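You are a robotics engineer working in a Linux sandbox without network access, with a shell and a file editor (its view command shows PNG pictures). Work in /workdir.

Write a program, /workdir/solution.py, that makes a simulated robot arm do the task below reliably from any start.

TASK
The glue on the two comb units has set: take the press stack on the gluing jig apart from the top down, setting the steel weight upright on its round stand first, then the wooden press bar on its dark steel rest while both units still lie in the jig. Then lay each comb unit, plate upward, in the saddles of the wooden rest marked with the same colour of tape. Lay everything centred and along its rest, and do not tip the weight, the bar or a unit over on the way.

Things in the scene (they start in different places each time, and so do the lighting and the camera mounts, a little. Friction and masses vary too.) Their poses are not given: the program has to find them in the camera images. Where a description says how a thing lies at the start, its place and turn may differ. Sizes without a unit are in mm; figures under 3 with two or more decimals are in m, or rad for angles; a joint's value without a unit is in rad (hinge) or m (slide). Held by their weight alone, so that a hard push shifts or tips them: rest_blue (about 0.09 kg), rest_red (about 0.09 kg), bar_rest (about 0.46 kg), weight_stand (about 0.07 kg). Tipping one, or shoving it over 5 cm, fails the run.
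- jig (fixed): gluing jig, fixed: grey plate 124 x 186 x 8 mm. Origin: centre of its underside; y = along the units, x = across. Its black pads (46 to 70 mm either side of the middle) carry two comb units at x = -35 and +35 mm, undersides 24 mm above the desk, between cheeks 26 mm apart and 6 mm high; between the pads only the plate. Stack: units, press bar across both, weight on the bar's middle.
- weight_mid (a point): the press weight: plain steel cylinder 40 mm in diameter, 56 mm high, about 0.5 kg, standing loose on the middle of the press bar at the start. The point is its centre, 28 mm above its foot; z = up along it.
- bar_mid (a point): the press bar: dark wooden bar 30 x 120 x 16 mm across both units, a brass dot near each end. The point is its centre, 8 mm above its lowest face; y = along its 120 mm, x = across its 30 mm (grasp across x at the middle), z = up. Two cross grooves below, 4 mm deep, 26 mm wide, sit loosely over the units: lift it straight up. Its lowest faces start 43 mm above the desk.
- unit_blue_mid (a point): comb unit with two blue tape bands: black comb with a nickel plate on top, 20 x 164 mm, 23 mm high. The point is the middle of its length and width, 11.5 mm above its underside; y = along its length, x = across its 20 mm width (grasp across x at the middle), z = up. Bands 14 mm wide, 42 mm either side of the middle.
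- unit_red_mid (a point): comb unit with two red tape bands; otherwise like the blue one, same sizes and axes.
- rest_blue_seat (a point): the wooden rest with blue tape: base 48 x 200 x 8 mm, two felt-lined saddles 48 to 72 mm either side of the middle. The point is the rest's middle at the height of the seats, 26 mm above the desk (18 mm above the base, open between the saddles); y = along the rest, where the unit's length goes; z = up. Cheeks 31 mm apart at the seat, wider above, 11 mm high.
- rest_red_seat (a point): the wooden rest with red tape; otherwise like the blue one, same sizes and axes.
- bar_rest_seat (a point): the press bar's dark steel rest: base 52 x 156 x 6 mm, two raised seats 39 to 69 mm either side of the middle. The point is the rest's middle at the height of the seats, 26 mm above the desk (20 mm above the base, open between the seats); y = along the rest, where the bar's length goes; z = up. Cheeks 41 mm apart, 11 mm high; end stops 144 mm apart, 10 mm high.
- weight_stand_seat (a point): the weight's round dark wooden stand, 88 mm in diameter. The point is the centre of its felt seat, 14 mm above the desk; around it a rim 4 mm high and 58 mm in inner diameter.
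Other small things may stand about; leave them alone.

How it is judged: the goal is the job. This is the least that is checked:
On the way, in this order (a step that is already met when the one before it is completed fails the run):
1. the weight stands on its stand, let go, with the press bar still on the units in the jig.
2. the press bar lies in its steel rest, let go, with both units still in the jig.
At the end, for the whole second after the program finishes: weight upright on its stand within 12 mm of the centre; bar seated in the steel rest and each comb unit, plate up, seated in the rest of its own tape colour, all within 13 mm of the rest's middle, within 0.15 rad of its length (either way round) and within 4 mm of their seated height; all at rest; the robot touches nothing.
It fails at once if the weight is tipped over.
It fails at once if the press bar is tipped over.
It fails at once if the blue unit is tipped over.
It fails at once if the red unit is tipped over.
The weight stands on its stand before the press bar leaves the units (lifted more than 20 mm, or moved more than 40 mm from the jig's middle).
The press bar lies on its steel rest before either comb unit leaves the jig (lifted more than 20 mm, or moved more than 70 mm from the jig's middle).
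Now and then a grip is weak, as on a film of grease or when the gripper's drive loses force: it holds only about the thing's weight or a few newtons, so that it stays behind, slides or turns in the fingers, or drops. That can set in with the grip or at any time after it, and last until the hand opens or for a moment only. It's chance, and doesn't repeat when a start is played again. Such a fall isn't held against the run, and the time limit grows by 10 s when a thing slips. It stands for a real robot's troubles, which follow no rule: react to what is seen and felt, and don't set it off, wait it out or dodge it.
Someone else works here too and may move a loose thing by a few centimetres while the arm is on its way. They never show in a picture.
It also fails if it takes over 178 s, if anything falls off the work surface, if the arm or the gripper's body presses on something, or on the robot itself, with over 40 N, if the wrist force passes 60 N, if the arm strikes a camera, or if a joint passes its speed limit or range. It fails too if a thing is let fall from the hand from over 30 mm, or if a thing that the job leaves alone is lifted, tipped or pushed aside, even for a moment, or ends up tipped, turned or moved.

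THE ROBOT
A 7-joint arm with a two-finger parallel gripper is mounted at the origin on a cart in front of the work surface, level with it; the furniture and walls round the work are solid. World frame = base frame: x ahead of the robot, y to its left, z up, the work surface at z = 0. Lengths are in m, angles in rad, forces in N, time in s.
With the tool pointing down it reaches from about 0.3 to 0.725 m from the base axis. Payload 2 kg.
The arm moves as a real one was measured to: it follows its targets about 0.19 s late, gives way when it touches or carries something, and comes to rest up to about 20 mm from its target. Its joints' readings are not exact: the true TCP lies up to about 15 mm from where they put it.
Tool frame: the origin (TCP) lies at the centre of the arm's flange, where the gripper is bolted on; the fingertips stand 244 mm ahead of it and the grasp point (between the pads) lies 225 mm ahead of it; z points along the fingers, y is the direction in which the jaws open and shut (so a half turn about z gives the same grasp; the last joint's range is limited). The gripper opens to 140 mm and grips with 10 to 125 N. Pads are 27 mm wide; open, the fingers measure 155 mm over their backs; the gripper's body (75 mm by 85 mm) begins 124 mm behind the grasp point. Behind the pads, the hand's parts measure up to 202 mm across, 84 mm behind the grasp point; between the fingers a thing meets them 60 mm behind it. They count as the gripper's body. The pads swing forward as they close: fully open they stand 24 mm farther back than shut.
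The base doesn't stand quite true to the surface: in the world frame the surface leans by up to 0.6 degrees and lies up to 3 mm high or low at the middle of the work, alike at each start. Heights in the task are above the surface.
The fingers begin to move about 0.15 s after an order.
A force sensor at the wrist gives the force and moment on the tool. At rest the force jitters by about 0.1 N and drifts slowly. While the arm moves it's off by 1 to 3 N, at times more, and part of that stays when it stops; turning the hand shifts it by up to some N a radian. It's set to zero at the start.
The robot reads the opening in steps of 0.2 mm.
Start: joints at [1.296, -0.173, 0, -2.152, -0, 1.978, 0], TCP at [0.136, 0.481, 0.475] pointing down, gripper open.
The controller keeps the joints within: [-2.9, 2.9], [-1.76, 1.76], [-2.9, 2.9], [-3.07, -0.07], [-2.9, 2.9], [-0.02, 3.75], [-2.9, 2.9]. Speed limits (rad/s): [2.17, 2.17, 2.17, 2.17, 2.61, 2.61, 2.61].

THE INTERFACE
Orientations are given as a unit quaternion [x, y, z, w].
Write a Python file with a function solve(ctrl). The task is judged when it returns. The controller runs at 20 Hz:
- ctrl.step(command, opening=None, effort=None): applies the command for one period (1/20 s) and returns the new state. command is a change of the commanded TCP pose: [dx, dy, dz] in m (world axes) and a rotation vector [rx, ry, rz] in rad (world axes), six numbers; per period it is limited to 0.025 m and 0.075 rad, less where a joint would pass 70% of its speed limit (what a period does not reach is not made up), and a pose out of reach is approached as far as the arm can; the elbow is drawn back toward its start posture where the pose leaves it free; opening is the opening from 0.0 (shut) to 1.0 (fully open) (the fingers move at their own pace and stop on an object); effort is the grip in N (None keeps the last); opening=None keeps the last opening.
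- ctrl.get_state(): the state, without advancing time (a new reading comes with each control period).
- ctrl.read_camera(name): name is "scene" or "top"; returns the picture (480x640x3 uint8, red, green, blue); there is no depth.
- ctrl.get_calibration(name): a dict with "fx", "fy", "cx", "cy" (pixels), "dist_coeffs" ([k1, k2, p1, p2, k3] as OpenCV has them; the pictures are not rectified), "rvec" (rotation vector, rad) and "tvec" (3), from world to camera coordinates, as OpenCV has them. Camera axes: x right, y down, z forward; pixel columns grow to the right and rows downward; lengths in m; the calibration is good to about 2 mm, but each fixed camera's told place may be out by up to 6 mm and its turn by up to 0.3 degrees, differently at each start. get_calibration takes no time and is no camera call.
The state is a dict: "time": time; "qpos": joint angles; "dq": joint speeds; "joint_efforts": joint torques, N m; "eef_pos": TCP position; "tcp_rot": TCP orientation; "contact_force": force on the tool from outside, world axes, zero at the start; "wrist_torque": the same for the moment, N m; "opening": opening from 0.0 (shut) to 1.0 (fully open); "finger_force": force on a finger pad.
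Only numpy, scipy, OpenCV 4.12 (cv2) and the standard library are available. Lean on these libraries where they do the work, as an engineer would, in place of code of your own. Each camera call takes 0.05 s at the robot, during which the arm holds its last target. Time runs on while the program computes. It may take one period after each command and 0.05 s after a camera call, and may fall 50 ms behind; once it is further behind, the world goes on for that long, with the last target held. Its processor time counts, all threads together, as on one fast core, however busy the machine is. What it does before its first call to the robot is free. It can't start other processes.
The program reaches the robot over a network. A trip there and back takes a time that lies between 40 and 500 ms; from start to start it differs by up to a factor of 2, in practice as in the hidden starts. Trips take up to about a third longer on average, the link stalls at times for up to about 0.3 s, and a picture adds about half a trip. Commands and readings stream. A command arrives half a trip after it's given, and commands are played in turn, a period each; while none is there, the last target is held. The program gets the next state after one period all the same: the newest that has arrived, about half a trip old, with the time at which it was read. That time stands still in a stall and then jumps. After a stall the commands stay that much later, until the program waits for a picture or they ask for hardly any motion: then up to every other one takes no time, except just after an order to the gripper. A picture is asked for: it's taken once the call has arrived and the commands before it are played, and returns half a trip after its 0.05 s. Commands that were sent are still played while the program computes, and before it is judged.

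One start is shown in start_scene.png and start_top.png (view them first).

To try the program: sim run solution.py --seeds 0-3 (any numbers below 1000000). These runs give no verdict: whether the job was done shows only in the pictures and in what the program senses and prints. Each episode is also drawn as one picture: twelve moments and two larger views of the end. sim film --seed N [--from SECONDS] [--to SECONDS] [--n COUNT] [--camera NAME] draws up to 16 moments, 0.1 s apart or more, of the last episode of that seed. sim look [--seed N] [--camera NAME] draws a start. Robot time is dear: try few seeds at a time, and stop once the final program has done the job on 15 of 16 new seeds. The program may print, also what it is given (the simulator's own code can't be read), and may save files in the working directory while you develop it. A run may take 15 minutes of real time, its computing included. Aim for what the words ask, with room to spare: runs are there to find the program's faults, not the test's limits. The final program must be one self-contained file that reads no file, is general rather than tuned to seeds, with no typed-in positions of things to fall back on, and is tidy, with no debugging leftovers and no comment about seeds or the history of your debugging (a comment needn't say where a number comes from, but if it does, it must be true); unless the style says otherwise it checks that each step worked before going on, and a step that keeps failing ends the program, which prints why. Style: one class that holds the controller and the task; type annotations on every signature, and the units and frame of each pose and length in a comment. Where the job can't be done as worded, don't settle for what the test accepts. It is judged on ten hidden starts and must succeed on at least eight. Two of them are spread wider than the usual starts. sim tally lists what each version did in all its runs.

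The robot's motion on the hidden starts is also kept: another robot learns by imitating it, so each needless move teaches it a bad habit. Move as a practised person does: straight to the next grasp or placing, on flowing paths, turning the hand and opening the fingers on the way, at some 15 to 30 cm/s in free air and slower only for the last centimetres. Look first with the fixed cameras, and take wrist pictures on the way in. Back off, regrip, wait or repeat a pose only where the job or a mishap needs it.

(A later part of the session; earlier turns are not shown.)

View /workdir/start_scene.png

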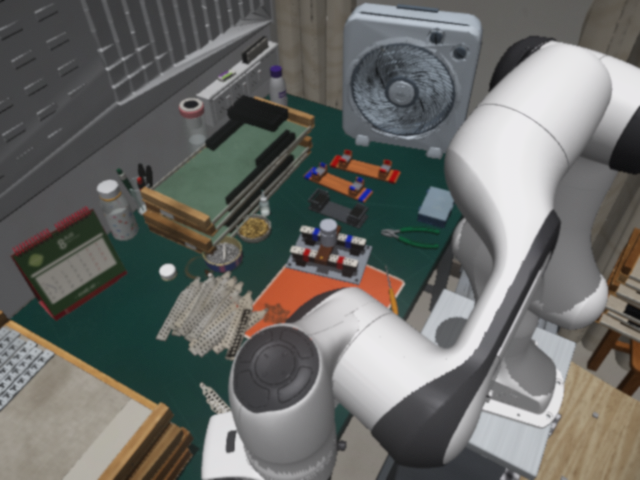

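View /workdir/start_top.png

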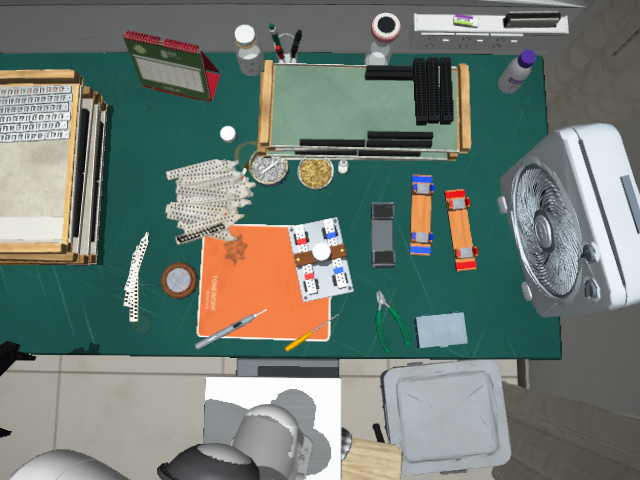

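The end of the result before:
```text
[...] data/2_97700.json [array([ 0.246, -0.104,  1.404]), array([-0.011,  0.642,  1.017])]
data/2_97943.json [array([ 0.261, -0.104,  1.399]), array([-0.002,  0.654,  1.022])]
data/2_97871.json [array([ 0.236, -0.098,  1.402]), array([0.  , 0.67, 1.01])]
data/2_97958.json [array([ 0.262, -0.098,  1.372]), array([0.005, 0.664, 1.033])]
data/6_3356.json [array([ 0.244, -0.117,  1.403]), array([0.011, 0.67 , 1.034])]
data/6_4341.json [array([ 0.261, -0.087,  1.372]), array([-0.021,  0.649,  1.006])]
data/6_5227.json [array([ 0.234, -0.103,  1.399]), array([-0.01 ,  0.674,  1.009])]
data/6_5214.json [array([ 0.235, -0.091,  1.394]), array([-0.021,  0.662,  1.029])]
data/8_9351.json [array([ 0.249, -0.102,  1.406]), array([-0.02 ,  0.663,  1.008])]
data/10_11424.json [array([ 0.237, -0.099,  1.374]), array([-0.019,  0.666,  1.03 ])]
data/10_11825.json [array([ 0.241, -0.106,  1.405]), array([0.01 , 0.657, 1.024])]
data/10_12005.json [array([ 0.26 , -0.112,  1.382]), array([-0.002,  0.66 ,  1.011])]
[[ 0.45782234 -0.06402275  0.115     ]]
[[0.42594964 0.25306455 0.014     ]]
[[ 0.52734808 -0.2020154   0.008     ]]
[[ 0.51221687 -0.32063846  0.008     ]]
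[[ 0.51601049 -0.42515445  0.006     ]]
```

```bash
cd /workdir; mkdir -p ex; cat > ex1.py <<'E'
import numpy as np, cv2, json, os, time, pickle
from scipy.spatial.transform import Rotation as Ro
def solve(ctrl):
    s=ctrl.get_state()
    cal={n:ctrl.get_calibration(n) for n in ('top','scene')}
    log=[];pics=[]
    P=s['eef_pos'].copy(); R=Ro.from_quat(s['tcp_rot'])
    def step(p,r,op=None):
        nonlocal P,R,s
        s=ctrl.step(np.r_[p-P,(r*R.inv()).as_rotvec()],op)
        P,R=p,r
        log.append((P.copy(),R.as_quat(),s))
    def go(p,yaw,op,v=0.25):
        p0,r0=P.copy(),R
        p=np.array(p)+[0,0,.225]
        r=Ro.from_euler('z',yaw)*Ro.from_euler('x',np.pi)
        d=(r*r0.inv()).as_rotvec()
        n=int(max(np.linalg.norm(p-p0)/v*1.5,np.linalg.norm(d)/1.0*1.5,.5)*20)
        for i in range(1,n+1):
            u=i/n;u=u*u*(3-2*u)
            step(p0+(p-p0)*u,Ro.from_rotvec(d*u)*r0,op)
        for i in range(20): step(P,R)
        print(np.round((s['eef_pos']-P)*1000,1),np.round((Ro.from_quat(s['tcp_rot'])*R.inv()).as_rotvec(),4),s['contact_force'].round(2),s['qpos'].round(2),s['opening'])
        snap()
    def snap():
        pics.append(({n:ctrl.read_camera(n) for n in cal},ctrl.get_state()))
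    snap()
    go([.43,.25,.20],0,.7)
    go([.45,.08,.20],0,.7)
    go([.46,-.06,.17],0,.7)
    go([.46,-.06,.17],np.pi/2,.45)
    go([.46,-.06,.17],-np.pi/2,.45)
    go([.52,-.2,.10],0,.2)
    go([.52,-.42,.10],0,.2)
    go([.43,.25,.08],0,.3)
    pickle.dump((cal,log,pics),open('ex/e1_%d.pkl'%(abs(cal['top']['tvec'][0])*1e5),'wb'))
E
sim run ex1.py --seeds 0-1; ls ex
cat > v1.py <<'E'
import pickle,cv2,numpy as np,sys
cal,log,pics=pickle.load(open(sys.argv[1],'rb'))
for n in cal:
    ims=[p[0][n][...,::-1] for p in pics]
    cv2.imwrite(f'm_{n}.png',np.vstack([np.hstack(ims[i:i+3]) for i in range(0,9,3)]))
E
python3 v1.py ex/e1_8649.pkl
```

View /workdir/m_top.png

View /workdir/m_scene.png

```text
seed 0: ran (35.61 s)
  peaks (forces smoothed over 0.04 s; joint_speed as a share of its limit): {'wrist_N': 13.39, 'joint_speed': 0.43}
  printed:
    [-5.2 -3.7 -2.3] [-0.0019  0.0074  0.0234] [ 1.74 -2.26 -0.3 ] [ 0.74 -0.16 -0.21 -2.27 -0.04  2.11  0.53] 0.7002857142857143
    [ 4.7  2.9 -2.7] [-0.0025  0.0104 -0.0176] [ 2.1  -2.13 -0.28] [ 0.43 -0.25 -0.24 -2.36 -0.07  2.11  0.25] 0.7002857142857143
    [-1.5  1.9  1.1] [ 0.0015  0.0091 -0.0158] [ 2.06 -2.35  0.28] [ 0.15 -0.22 -0.27 -2.4  -0.07  2.18 -0.06] 0.7002857142857143
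    [-1.5  1.5  0.2] [-0.0045  0.0125 -0.0133] [-0.52  0.17  0.06] [ 0.06 -0.21 -0.18 -2.4  -0.05  2.18 -1.64] 0.4494857142857142
    [-1.6 -0.8  0.3] [-0.0085  0.0123  0.0241] [-0.51 -4.87 -0.15] [-0.23 -0.21  0.1  -2.4   0.01  2.18  1.4 ] 0.4494857142857142
    [-5.3  4.  -1.1] [-0.0002  0.0079 -0.0177] [ 1.75 -2.29 -0.46] [-0.3   0.14 -0.07 -2.18  0.01  2.32 -0.35] 0.20031428571428572
    [-2.6  4.5 -3.3] [-0.0192 -0.0041 -0.012 ] [ 2.32 -2.11 -0.39] [-0.59  0.46 -0.1  -1.73  0.04  2.2  -0.69] 0.20031428571428572
    [-4.9 -4.8 -0.5] [0.0092 0.0071 0.0126] [ 1.91 -2.19  0.43] [ 0.24  0.02  0.28 -2.41  0.01  2.42  0.5 ] 0.29965714285714284
seed 1: ran (34.5 s)
  peaks (forces smoothed over 0.04 s; joint_speed as a share of its limit): {'wrist_N': 1.53, 'joint_speed': 0.44}
  printed:
    [-5.2 -3.8 -2.2] [-0.0023  0.007   0.0233] [-2.17  0.7  -0.41] [ 0.74 -0.16 -0.21 -2.27 -0.04  2.11  0.53] 0.7002857142857143
    [ 4.6  2.8 -2.6] [-0.0029  0.0102 -0.0174] [-2.19  0.49 -0.09] [ 0.43 -0.25 -0.24 -2.36 -0.07  2.11  0.25] 0.7002857142857143
    [-1.6  1.9  1.1] [ 0.0011  0.009  -0.0157] [-2.04  0.14 -0.07] [ 0.15 -0.22 -0.26 -2.4  -0.07  2.18 -0.06] 0.7002857142857143
    [-1.5  1.5  0.2] [-0.0045  0.0125 -0.0133] [0.17 0.61 0.36] [ 0.06 -0.21 -0.18 -2.4  -0.05  2.18 -1.64] 0.4494857142857142
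    [-1.7 -0.8  0.3] [-0.0085  0.0123  0.0239] [-2.14  2.22  0.05] [-0.23 -0.21  0.1  -2.4   0.01  2.18  1.4 ] 0.4494857142857142
    [-5.3  4.  -1.1] [ 0.0006  0.0093 -0.0177] [-2.06  0.46  0.3 ] [-0.3   0.14 -0.07 -2.18  0.01  2.31 -0.35] 0.20031428571428572
    [-2.6  4.7 -3.3] [-0.0176 -0.0053 -0.0127] [-1.95  0.14 -0.33] [-0.59  0.45 -0.1  -1.73  0.04  2.2  -0.69] 0.20031428571428572
    [-5.  -4.6 -0.5] [0.0088 0.0069 0.0131] [-2.25  0.44  0.02] [ 0.26  0.02  0.26 -2.41  0.01  2.42  0.5 ] 0.29965714285714284
seed 0 drawn, picture: /workdir/pics/film_16_0.png
seed 1 drawn, picture: /workdir/pics/film_16_1.png
2 run
e1_8649.pkl
e1_9421.pkl
```

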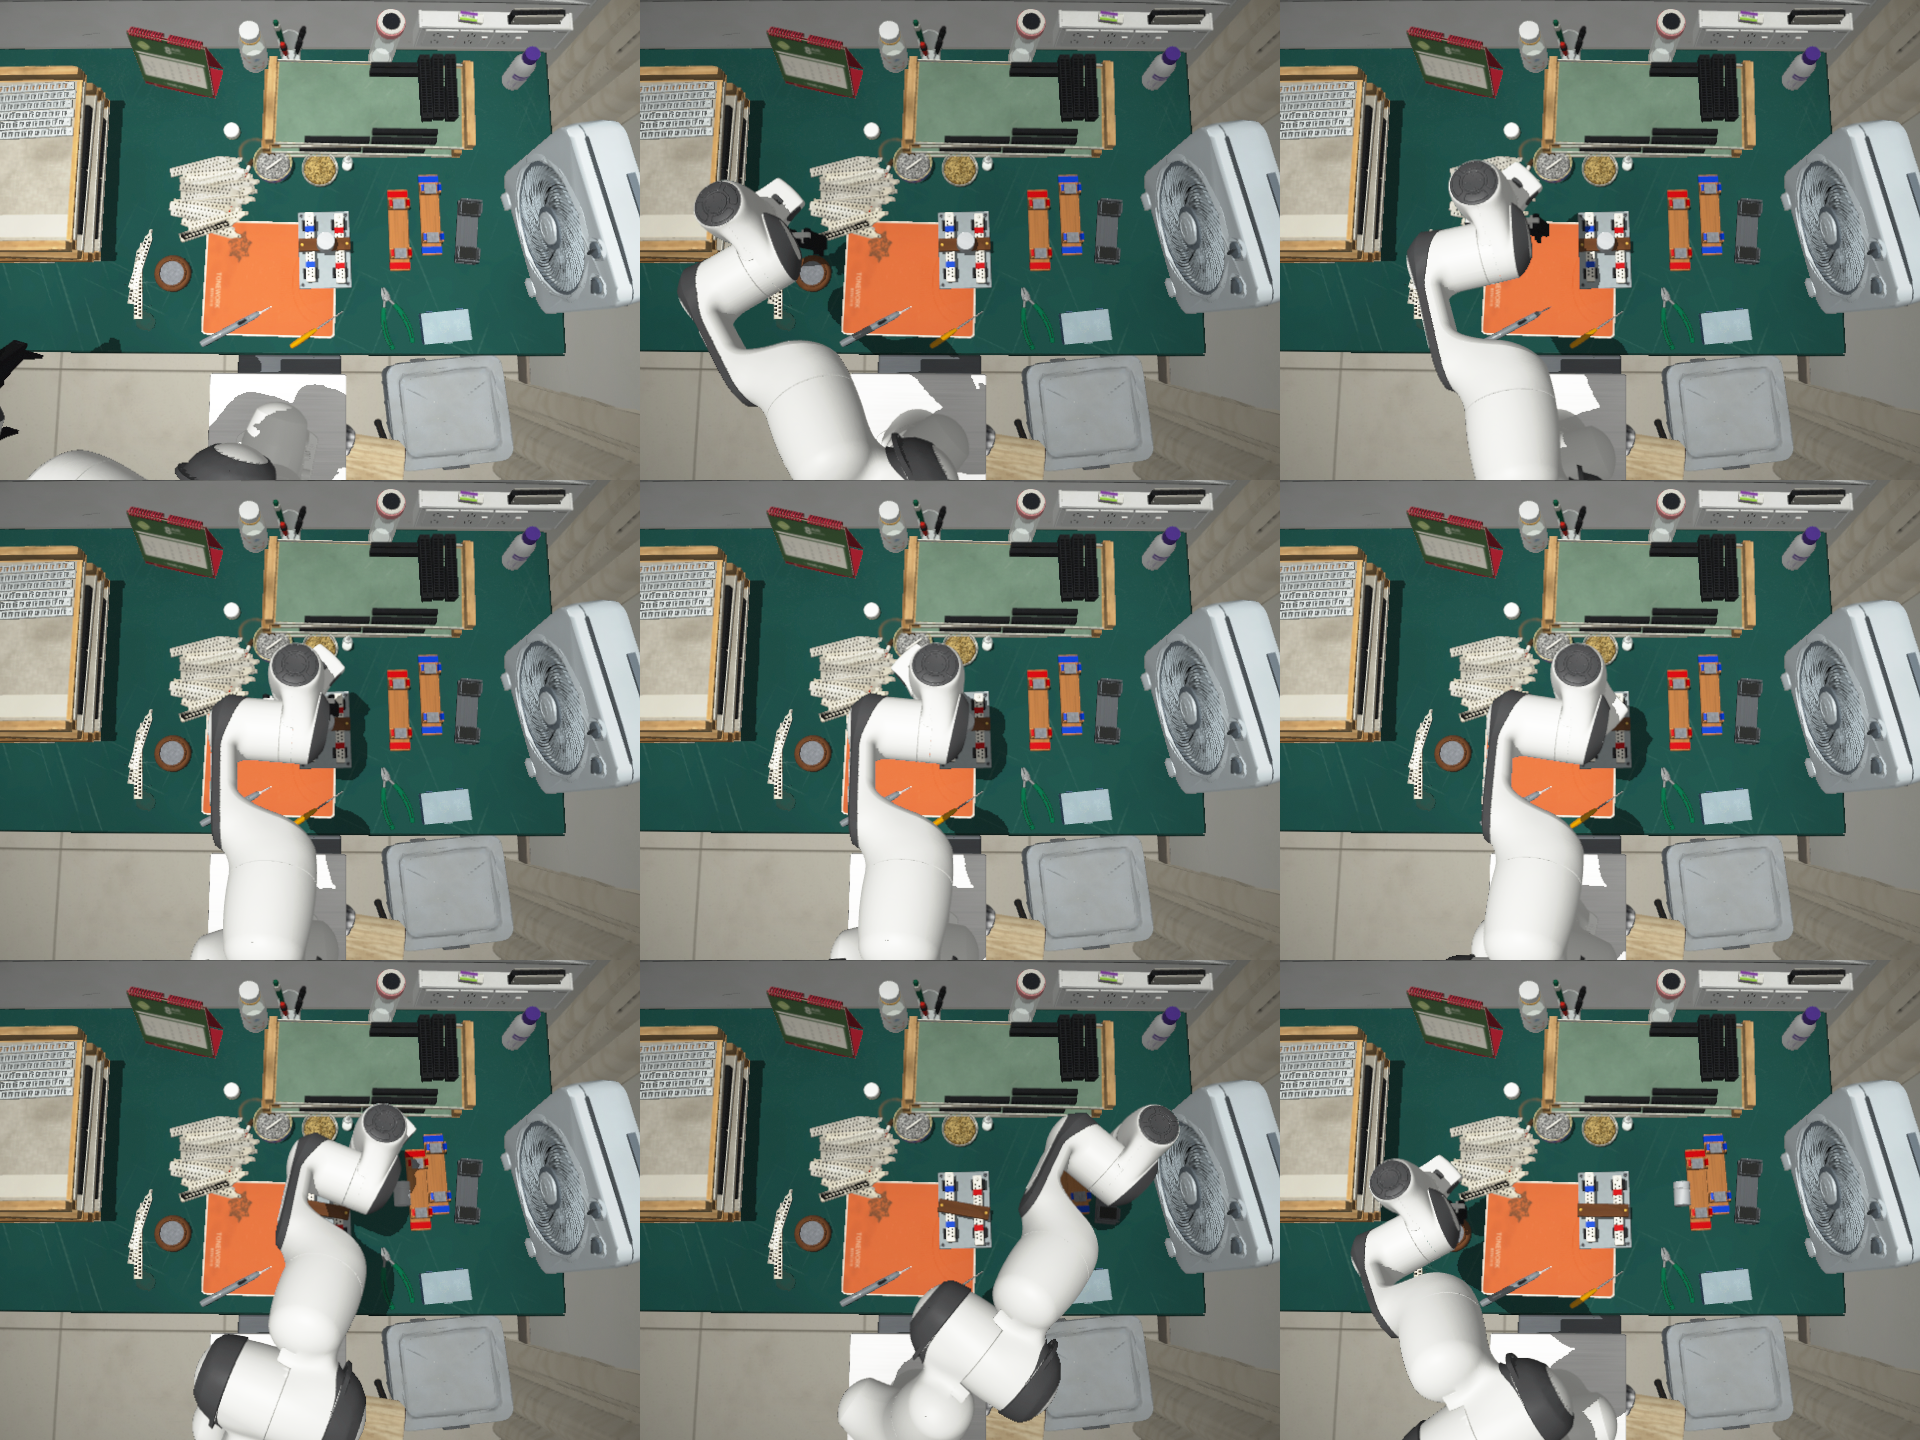

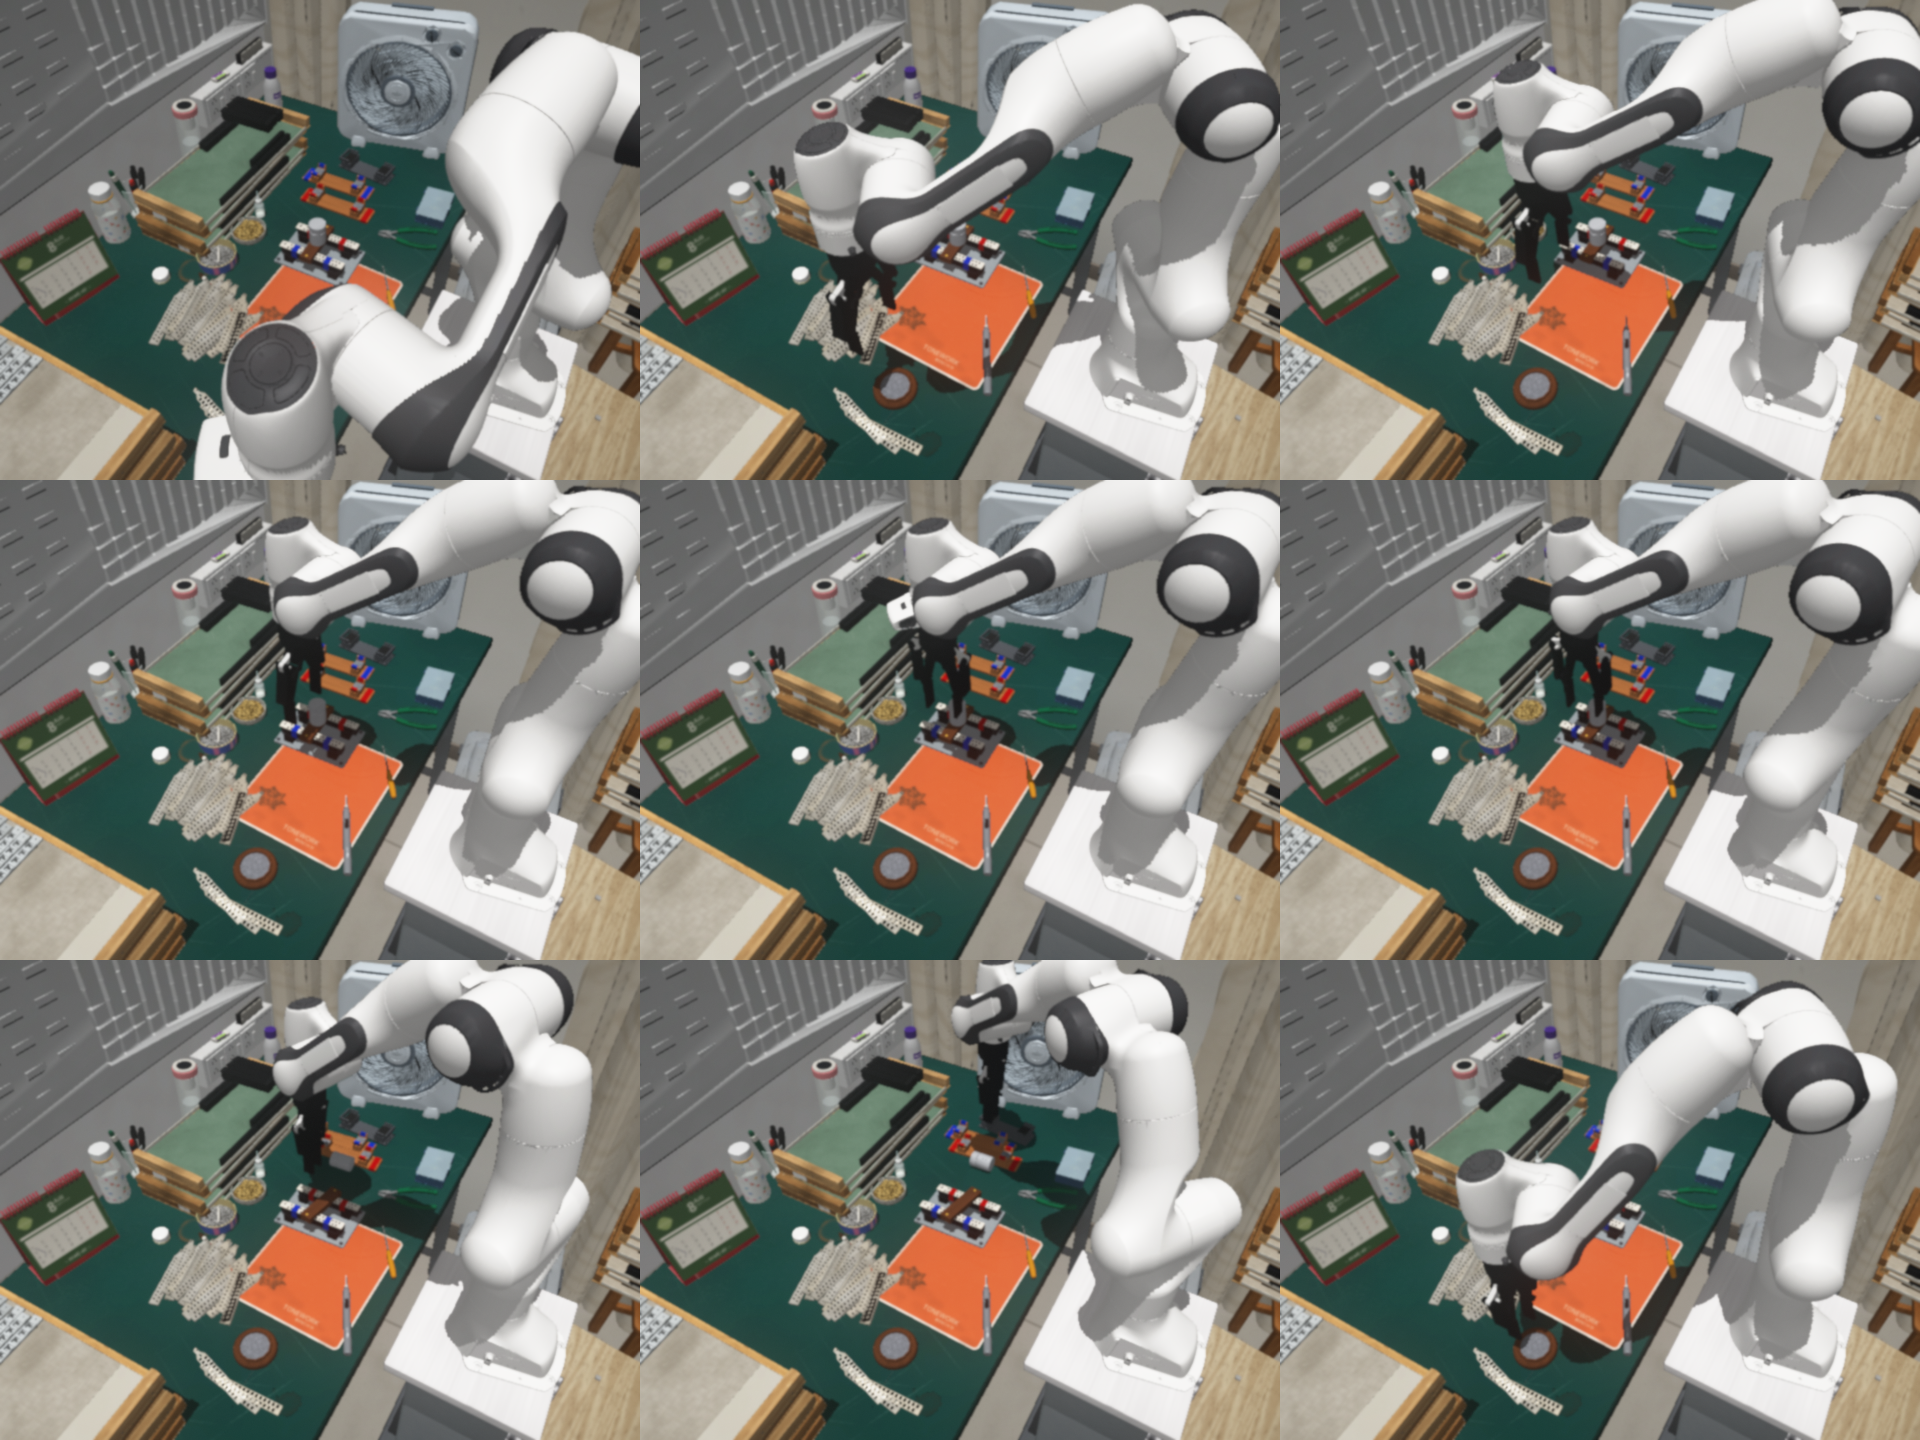

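```bash
cd /workdir; cat > kin.py <<'E'
import numpy as np,cv2
from scipy.spatial.transform import Rotation as Ro
A=[0,0,0,.0825,-.0825,0,.088];D=[.333,0,.316,0,.384,0,0];AL=np.array([0,-1,1,1,-1,1,1])*np.pi/2
def frames(q):
    T=np.eye(4);out=[]
    for a,d,al,t in zip(A,D,AL,q):
        ca,sa,c,s=np.cos(al),np.sin(al),np.cos(t),np.sin(t)
        T=T@np.array([[c,-s,0,a],[s*ca,c*ca,-sa,-sa*d],[s*sa,c*sa,ca,ca*d],[0,0,0,1]]);out.append(T)
    return out
def fk(q):
    T=frames(q)[-1].copy();T[:3,3]+=T[:3,2]*.107;return T
def proj(c,P):
    K=np.array([[c['fx'],0,c['cx']],[0,c['fy'],c['cy']],[0,0,1]])
    return cv2.projectPoints(np.array(P,float).reshape(-1,3),np.array(c['rvec']),np.array(c['tvec']),K,np.array(c['dist_coeffs']))[0].reshape(-1,2)
E
cat > v2.py <<'E'
import pickle,sys
from kin import *
rows=[];rows2=[]
for f in ('ex/e1_8649.pkl','ex/e1_9421.pkl'):
    cal,log,pics=pickle.load(open(f,'rb'))
    r=[];r2=[];r3=[]
    for i in (1,2,3,4,6,8):
        im,s=pics[i];T=fk(s['qpos'])
        print((T[:3,3]-s['eef_pos']).round(4),(Ro.from_matrix(T[:3,:3]).inv()*Ro.from_quat(s['tcp_rot'])).as_rotvec().round(4))
        def crop(n,c,pts,w,k):
            u=np.round(proj(cal[n],T[:3,3]+T[:3,:3]@c)[0]).astype(int)
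            z=cv2.getRectSubPix(im[n][...,::-1].copy(),(w+1,w+1),tuple(map(float,u)))
            z=(255*(z/255)**.6).astype(np.uint8)
            z=cv2.resize(z,None,fx=k,fy=k,interpolation=cv2.INTER_CUBIC)
            for p in proj(cal[n],T[:3,3]+np.array(pts)@T[:3,:3].T):
                cv2.circle(z,tuple(np.round((p-u+w/2+.5)*k-.5).astype(int)),2,(0,0,255),-1)
            return z
        o=s['opening']*.07
        r.append(crop('scene',[0,0,.18],[[x,y,.24] for x in(-.0135,.0135) for y in(-o,o)],80,4))
        r2.append(crop('top',[0,0,-.19],[[0,0,-.19]],80,4))
        r3.append(crop('scene',[0,0,-.19],[[0,0,-.19]],80,4))
    rows+= [np.hstack(r)];rows2+=[np.hstack(r2),np.hstack(r3)]
cv2.imwrite('z.png',np.vstack(rows));cv2.imwrite('z2.png',np.vstack(rows2))
E
python3 v2.py; python3 -c "import matplotlib" 
```

View /workdir/z.png

View /workdir/z2.png

```text
[-0. -0. -0.] [ 0. -0. -0.]
[-0. -0. -0.] [ 0. -0. -0.]
[-0. -0. -0.] [ 0.  0. -0.]
[-0. -0. -0.] [-0.  0. -0.]
[-0.  0. -0.] [0. 0. 0.]
[-0.  0. -0.] [ 0. -0. -0.]
[-0. -0. -0.] [ 0. -0. -0.]
[-0. -0. -0.] [ 0. -0. -0.]
[-0. -0. -0.] [ 0.  0. -0.]
[-0. -0. -0.] [-0.  0. -0.]
[-0.  0. -0.] [0. 0. 0.]
[-0.  0. -0.] [ 0. -0. -0.]
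Traceback (most recent call last):
  File "<string>", line 1, in <module>
    import matplotlib
ModuleNotFoundError: No module named 'matplotlib'
```

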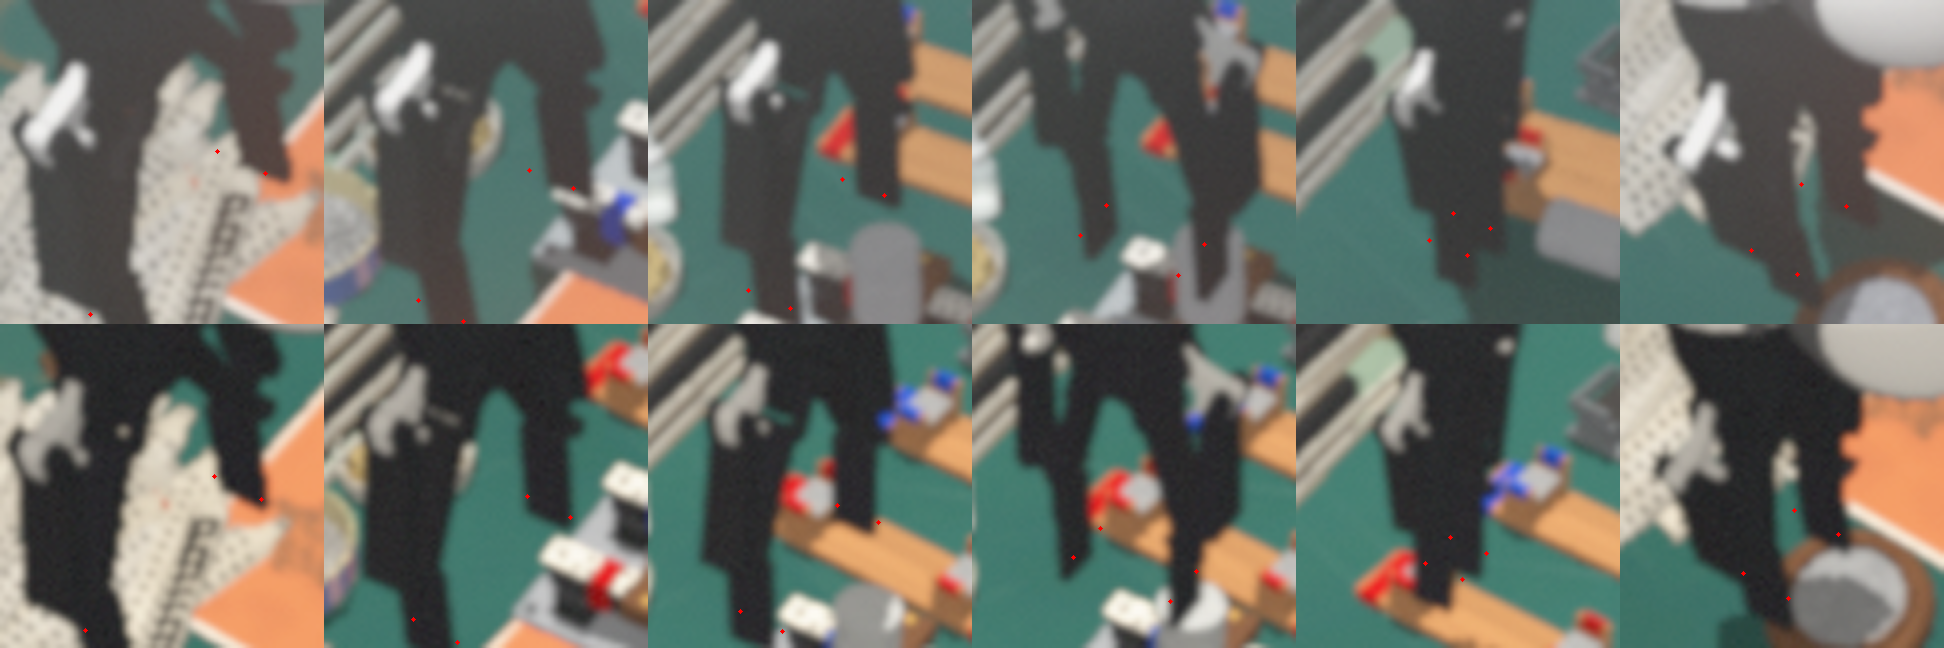

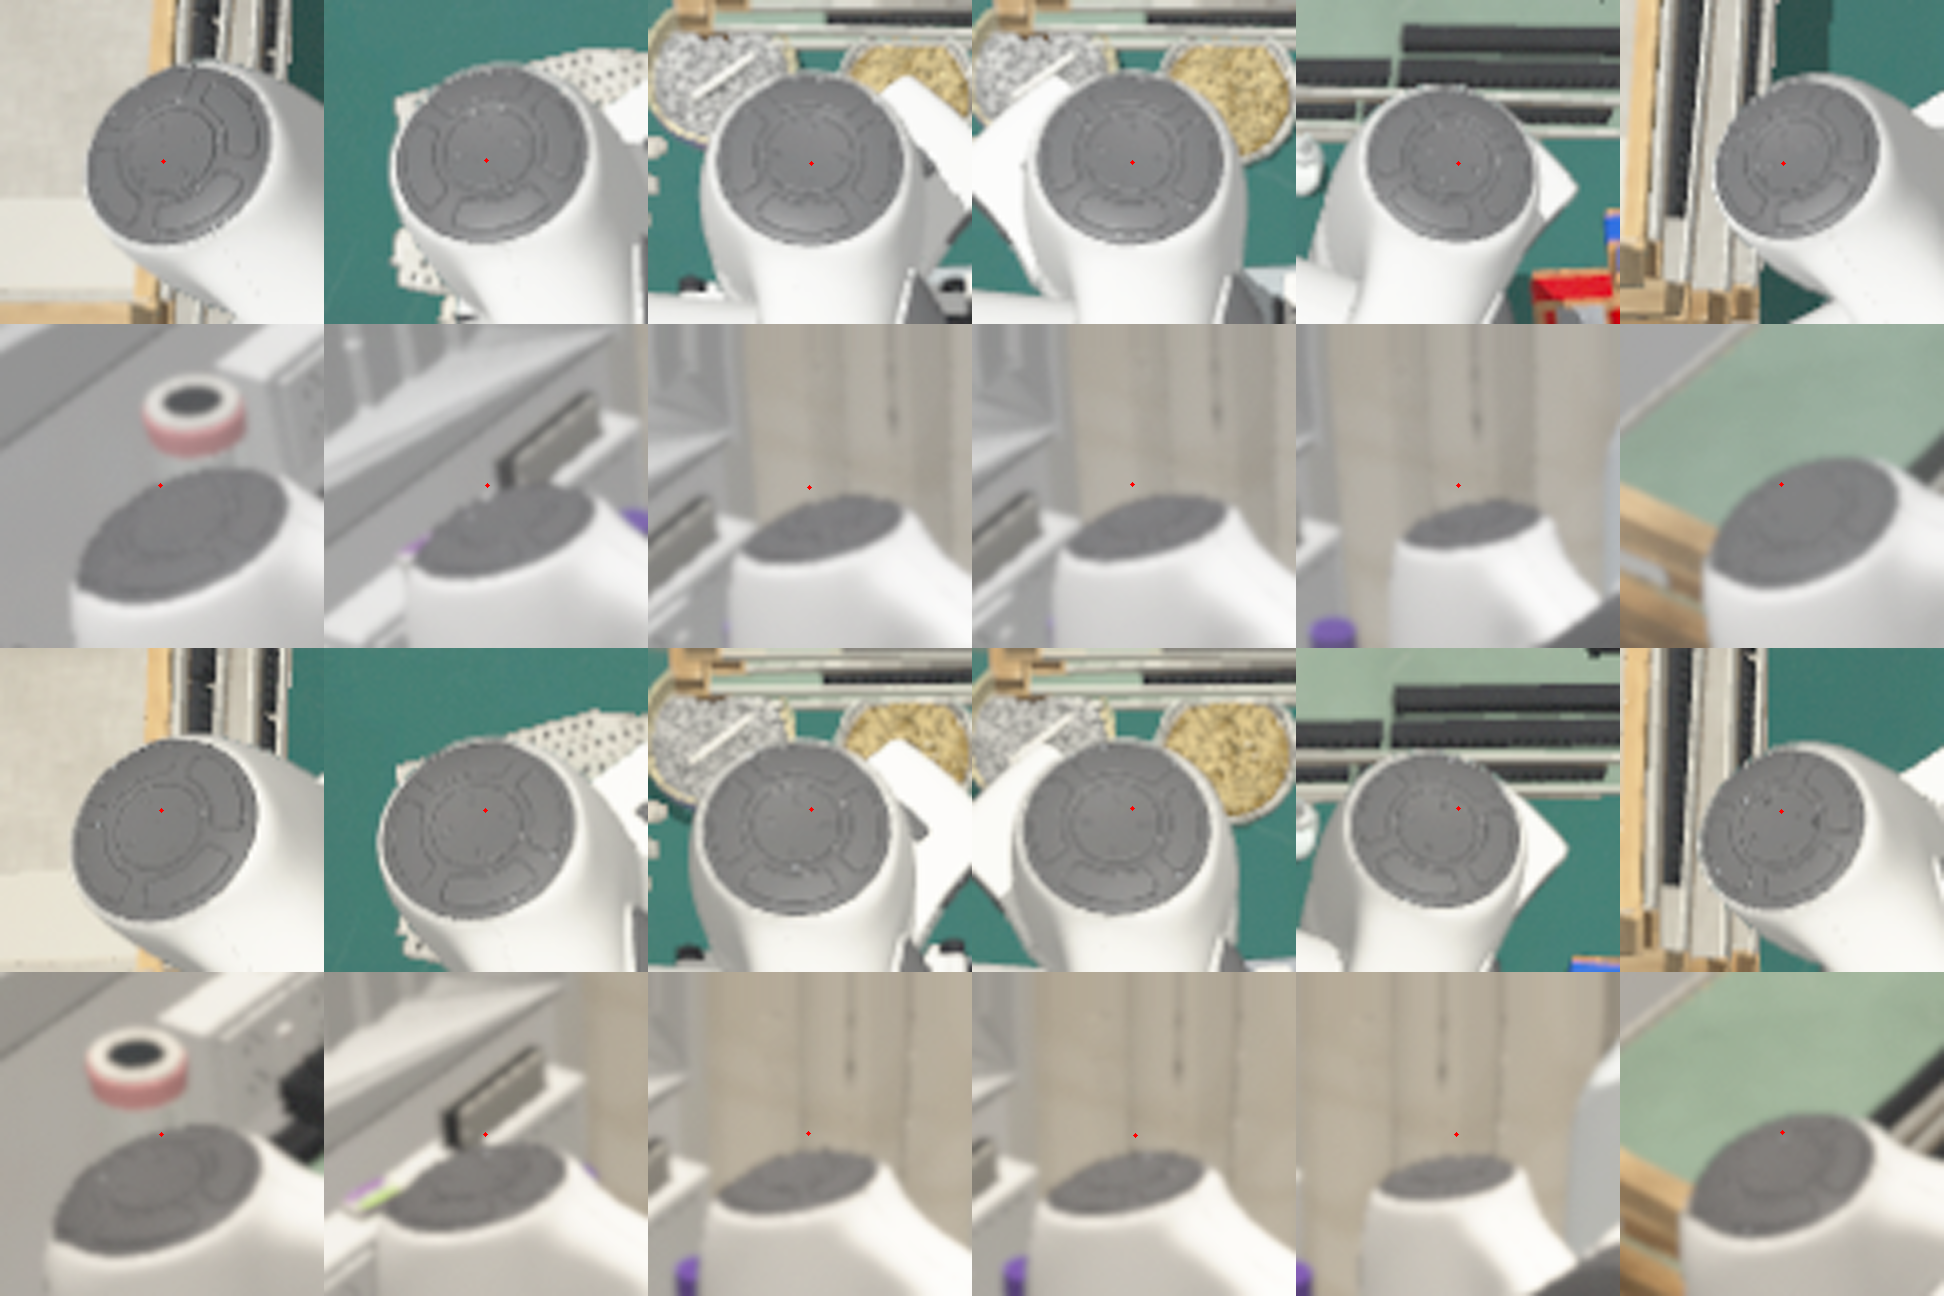

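```bash
cd /workdir; cat > plot.py <<'E'
import numpy as np,cv2
COL=[(0,0,220),(0,150,0),(220,0,0),(0,160,200),(200,0,200),(160,160,0),(0,0,0)]
def plot(t,panels,f='p.png',W=1800,H=200):
    out=[]
    for name,Y in panels:
        Y=np.asarray(Y,float).reshape(len(t),-1);im=np.full((H,W,3),255,np.uint8)
        lo,hi=np.nanmin(Y),np.nanmax(Y);hi+=1e-9
        X=60+(t-t[0])/(t[-1]-t[0])*(W-70)
        for k in range(int(np.ceil(t[0])),int(t[-1])+1):
            x=int(60+(k-t[0])/(t[-1]-t[0])*(W-70));cv2.line(im,(x,0),(x,H),(225,225,225));cv2.putText(im,str(k),(x,H-2),0,.35,(0,0,0))
        st=10**np.floor(np.log10((hi-lo)/2));st*= 5 if (hi-lo)/st>14 else 2 if (hi-lo)/st>8 else 1
        for v in np.arange(np.ceil(lo/st),hi/st)*st:
            y=int(H-12-(v-lo)/(hi-lo)*(H-24));cv2.line(im,(60,y),(W,y),(225,225,225) if abs(v)>1e-12 else (150,150,150));cv2.putText(im,'%.3g'%v,(2,y+3),0,.35,(0,0,0))
        for j in range(Y.shape[1]):
            cv2.polylines(im,[np.int32(np.c_[X,H-12-(Y[:,j]-lo)/(hi-lo)*(H-24)]*16)],False,COL[j%7],1,cv2.LINE_AA,4)
        cv2.putText(im,name,(70,12),0,.5,(0,0,0));out.append(im)
    cv2.imwrite(f,np.vstack(out))
E
cat > v3.py <<'E'
import pickle
from kin import *;from plot import plot
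cal,log,pics=pickle.load(open('ex/e1_9421.pkl','rb'))
P=np.array([l[0] for l in log]);Q=Ro.from_quat([l[1] for l in log]);S={k:np.array([l[2][k] for l in log]) for k in log[0][2]}
t=np.arange(len(P))*.05
print(np.round(S['time'][:90],3))
def jac(q):
    F=frames(q);p=fk(q)[:3,3]
    return np.array([np.r_[np.cross(T[:3,2],p-T[:3,3]),T[:3,2]] for T in F]).T
k=6
idx=np.maximum(np.arange(len(P))-k,0)
e=np.c_[P[idx]-S['eef_pos'],(Q[idx]*Ro.from_quat(S['tcp_rot']).inv()).as_rotvec()]
eq=np.array([np.linalg.pinv(jac(q))@x for q,x in zip(S['qpos'],e)])
plot(t,[('P',np.c_[P,S['eef_pos']]),('err mm',e[:,:3]*1e3),('rot err',e[:,3:]),('eq',eq),('dq',S['dq']),('F',S['contact_force']),('M',S['wrist_torque']),('op',S['opening'])])
E
python3 v3.py
```

View /workdir/p.png

```text
[0.675 0.692 0.725 0.817 0.867 0.925 0.942 0.992 1.075 1.125 1.158 1.225
 1.267 1.317 1.375 1.408 1.467 1.508 1.542 1.625 1.667 1.708 1.758 1.808
 1.875 1.925 1.975 2.017 2.042 2.075 2.125 2.217 2.275 2.325 2.367 2.425
 2.475 2.525 2.575 2.625 2.667 2.725 2.767 2.8   2.867 2.917 2.975 3.025
 3.075 3.117 3.175 3.208 3.258 3.308 3.367 3.425 3.475 3.525 3.567 3.617
 3.675 3.717 3.758 3.808 3.867 4.583 4.625 4.692 4.725 4.775 4.842 4.883
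 4.933 4.983 5.033 5.075 5.125 5.167 5.217 5.292 5.342 5.392 5.417 5.442
 5.533 5.575 5.642 5.675 5.725 5.775]
```

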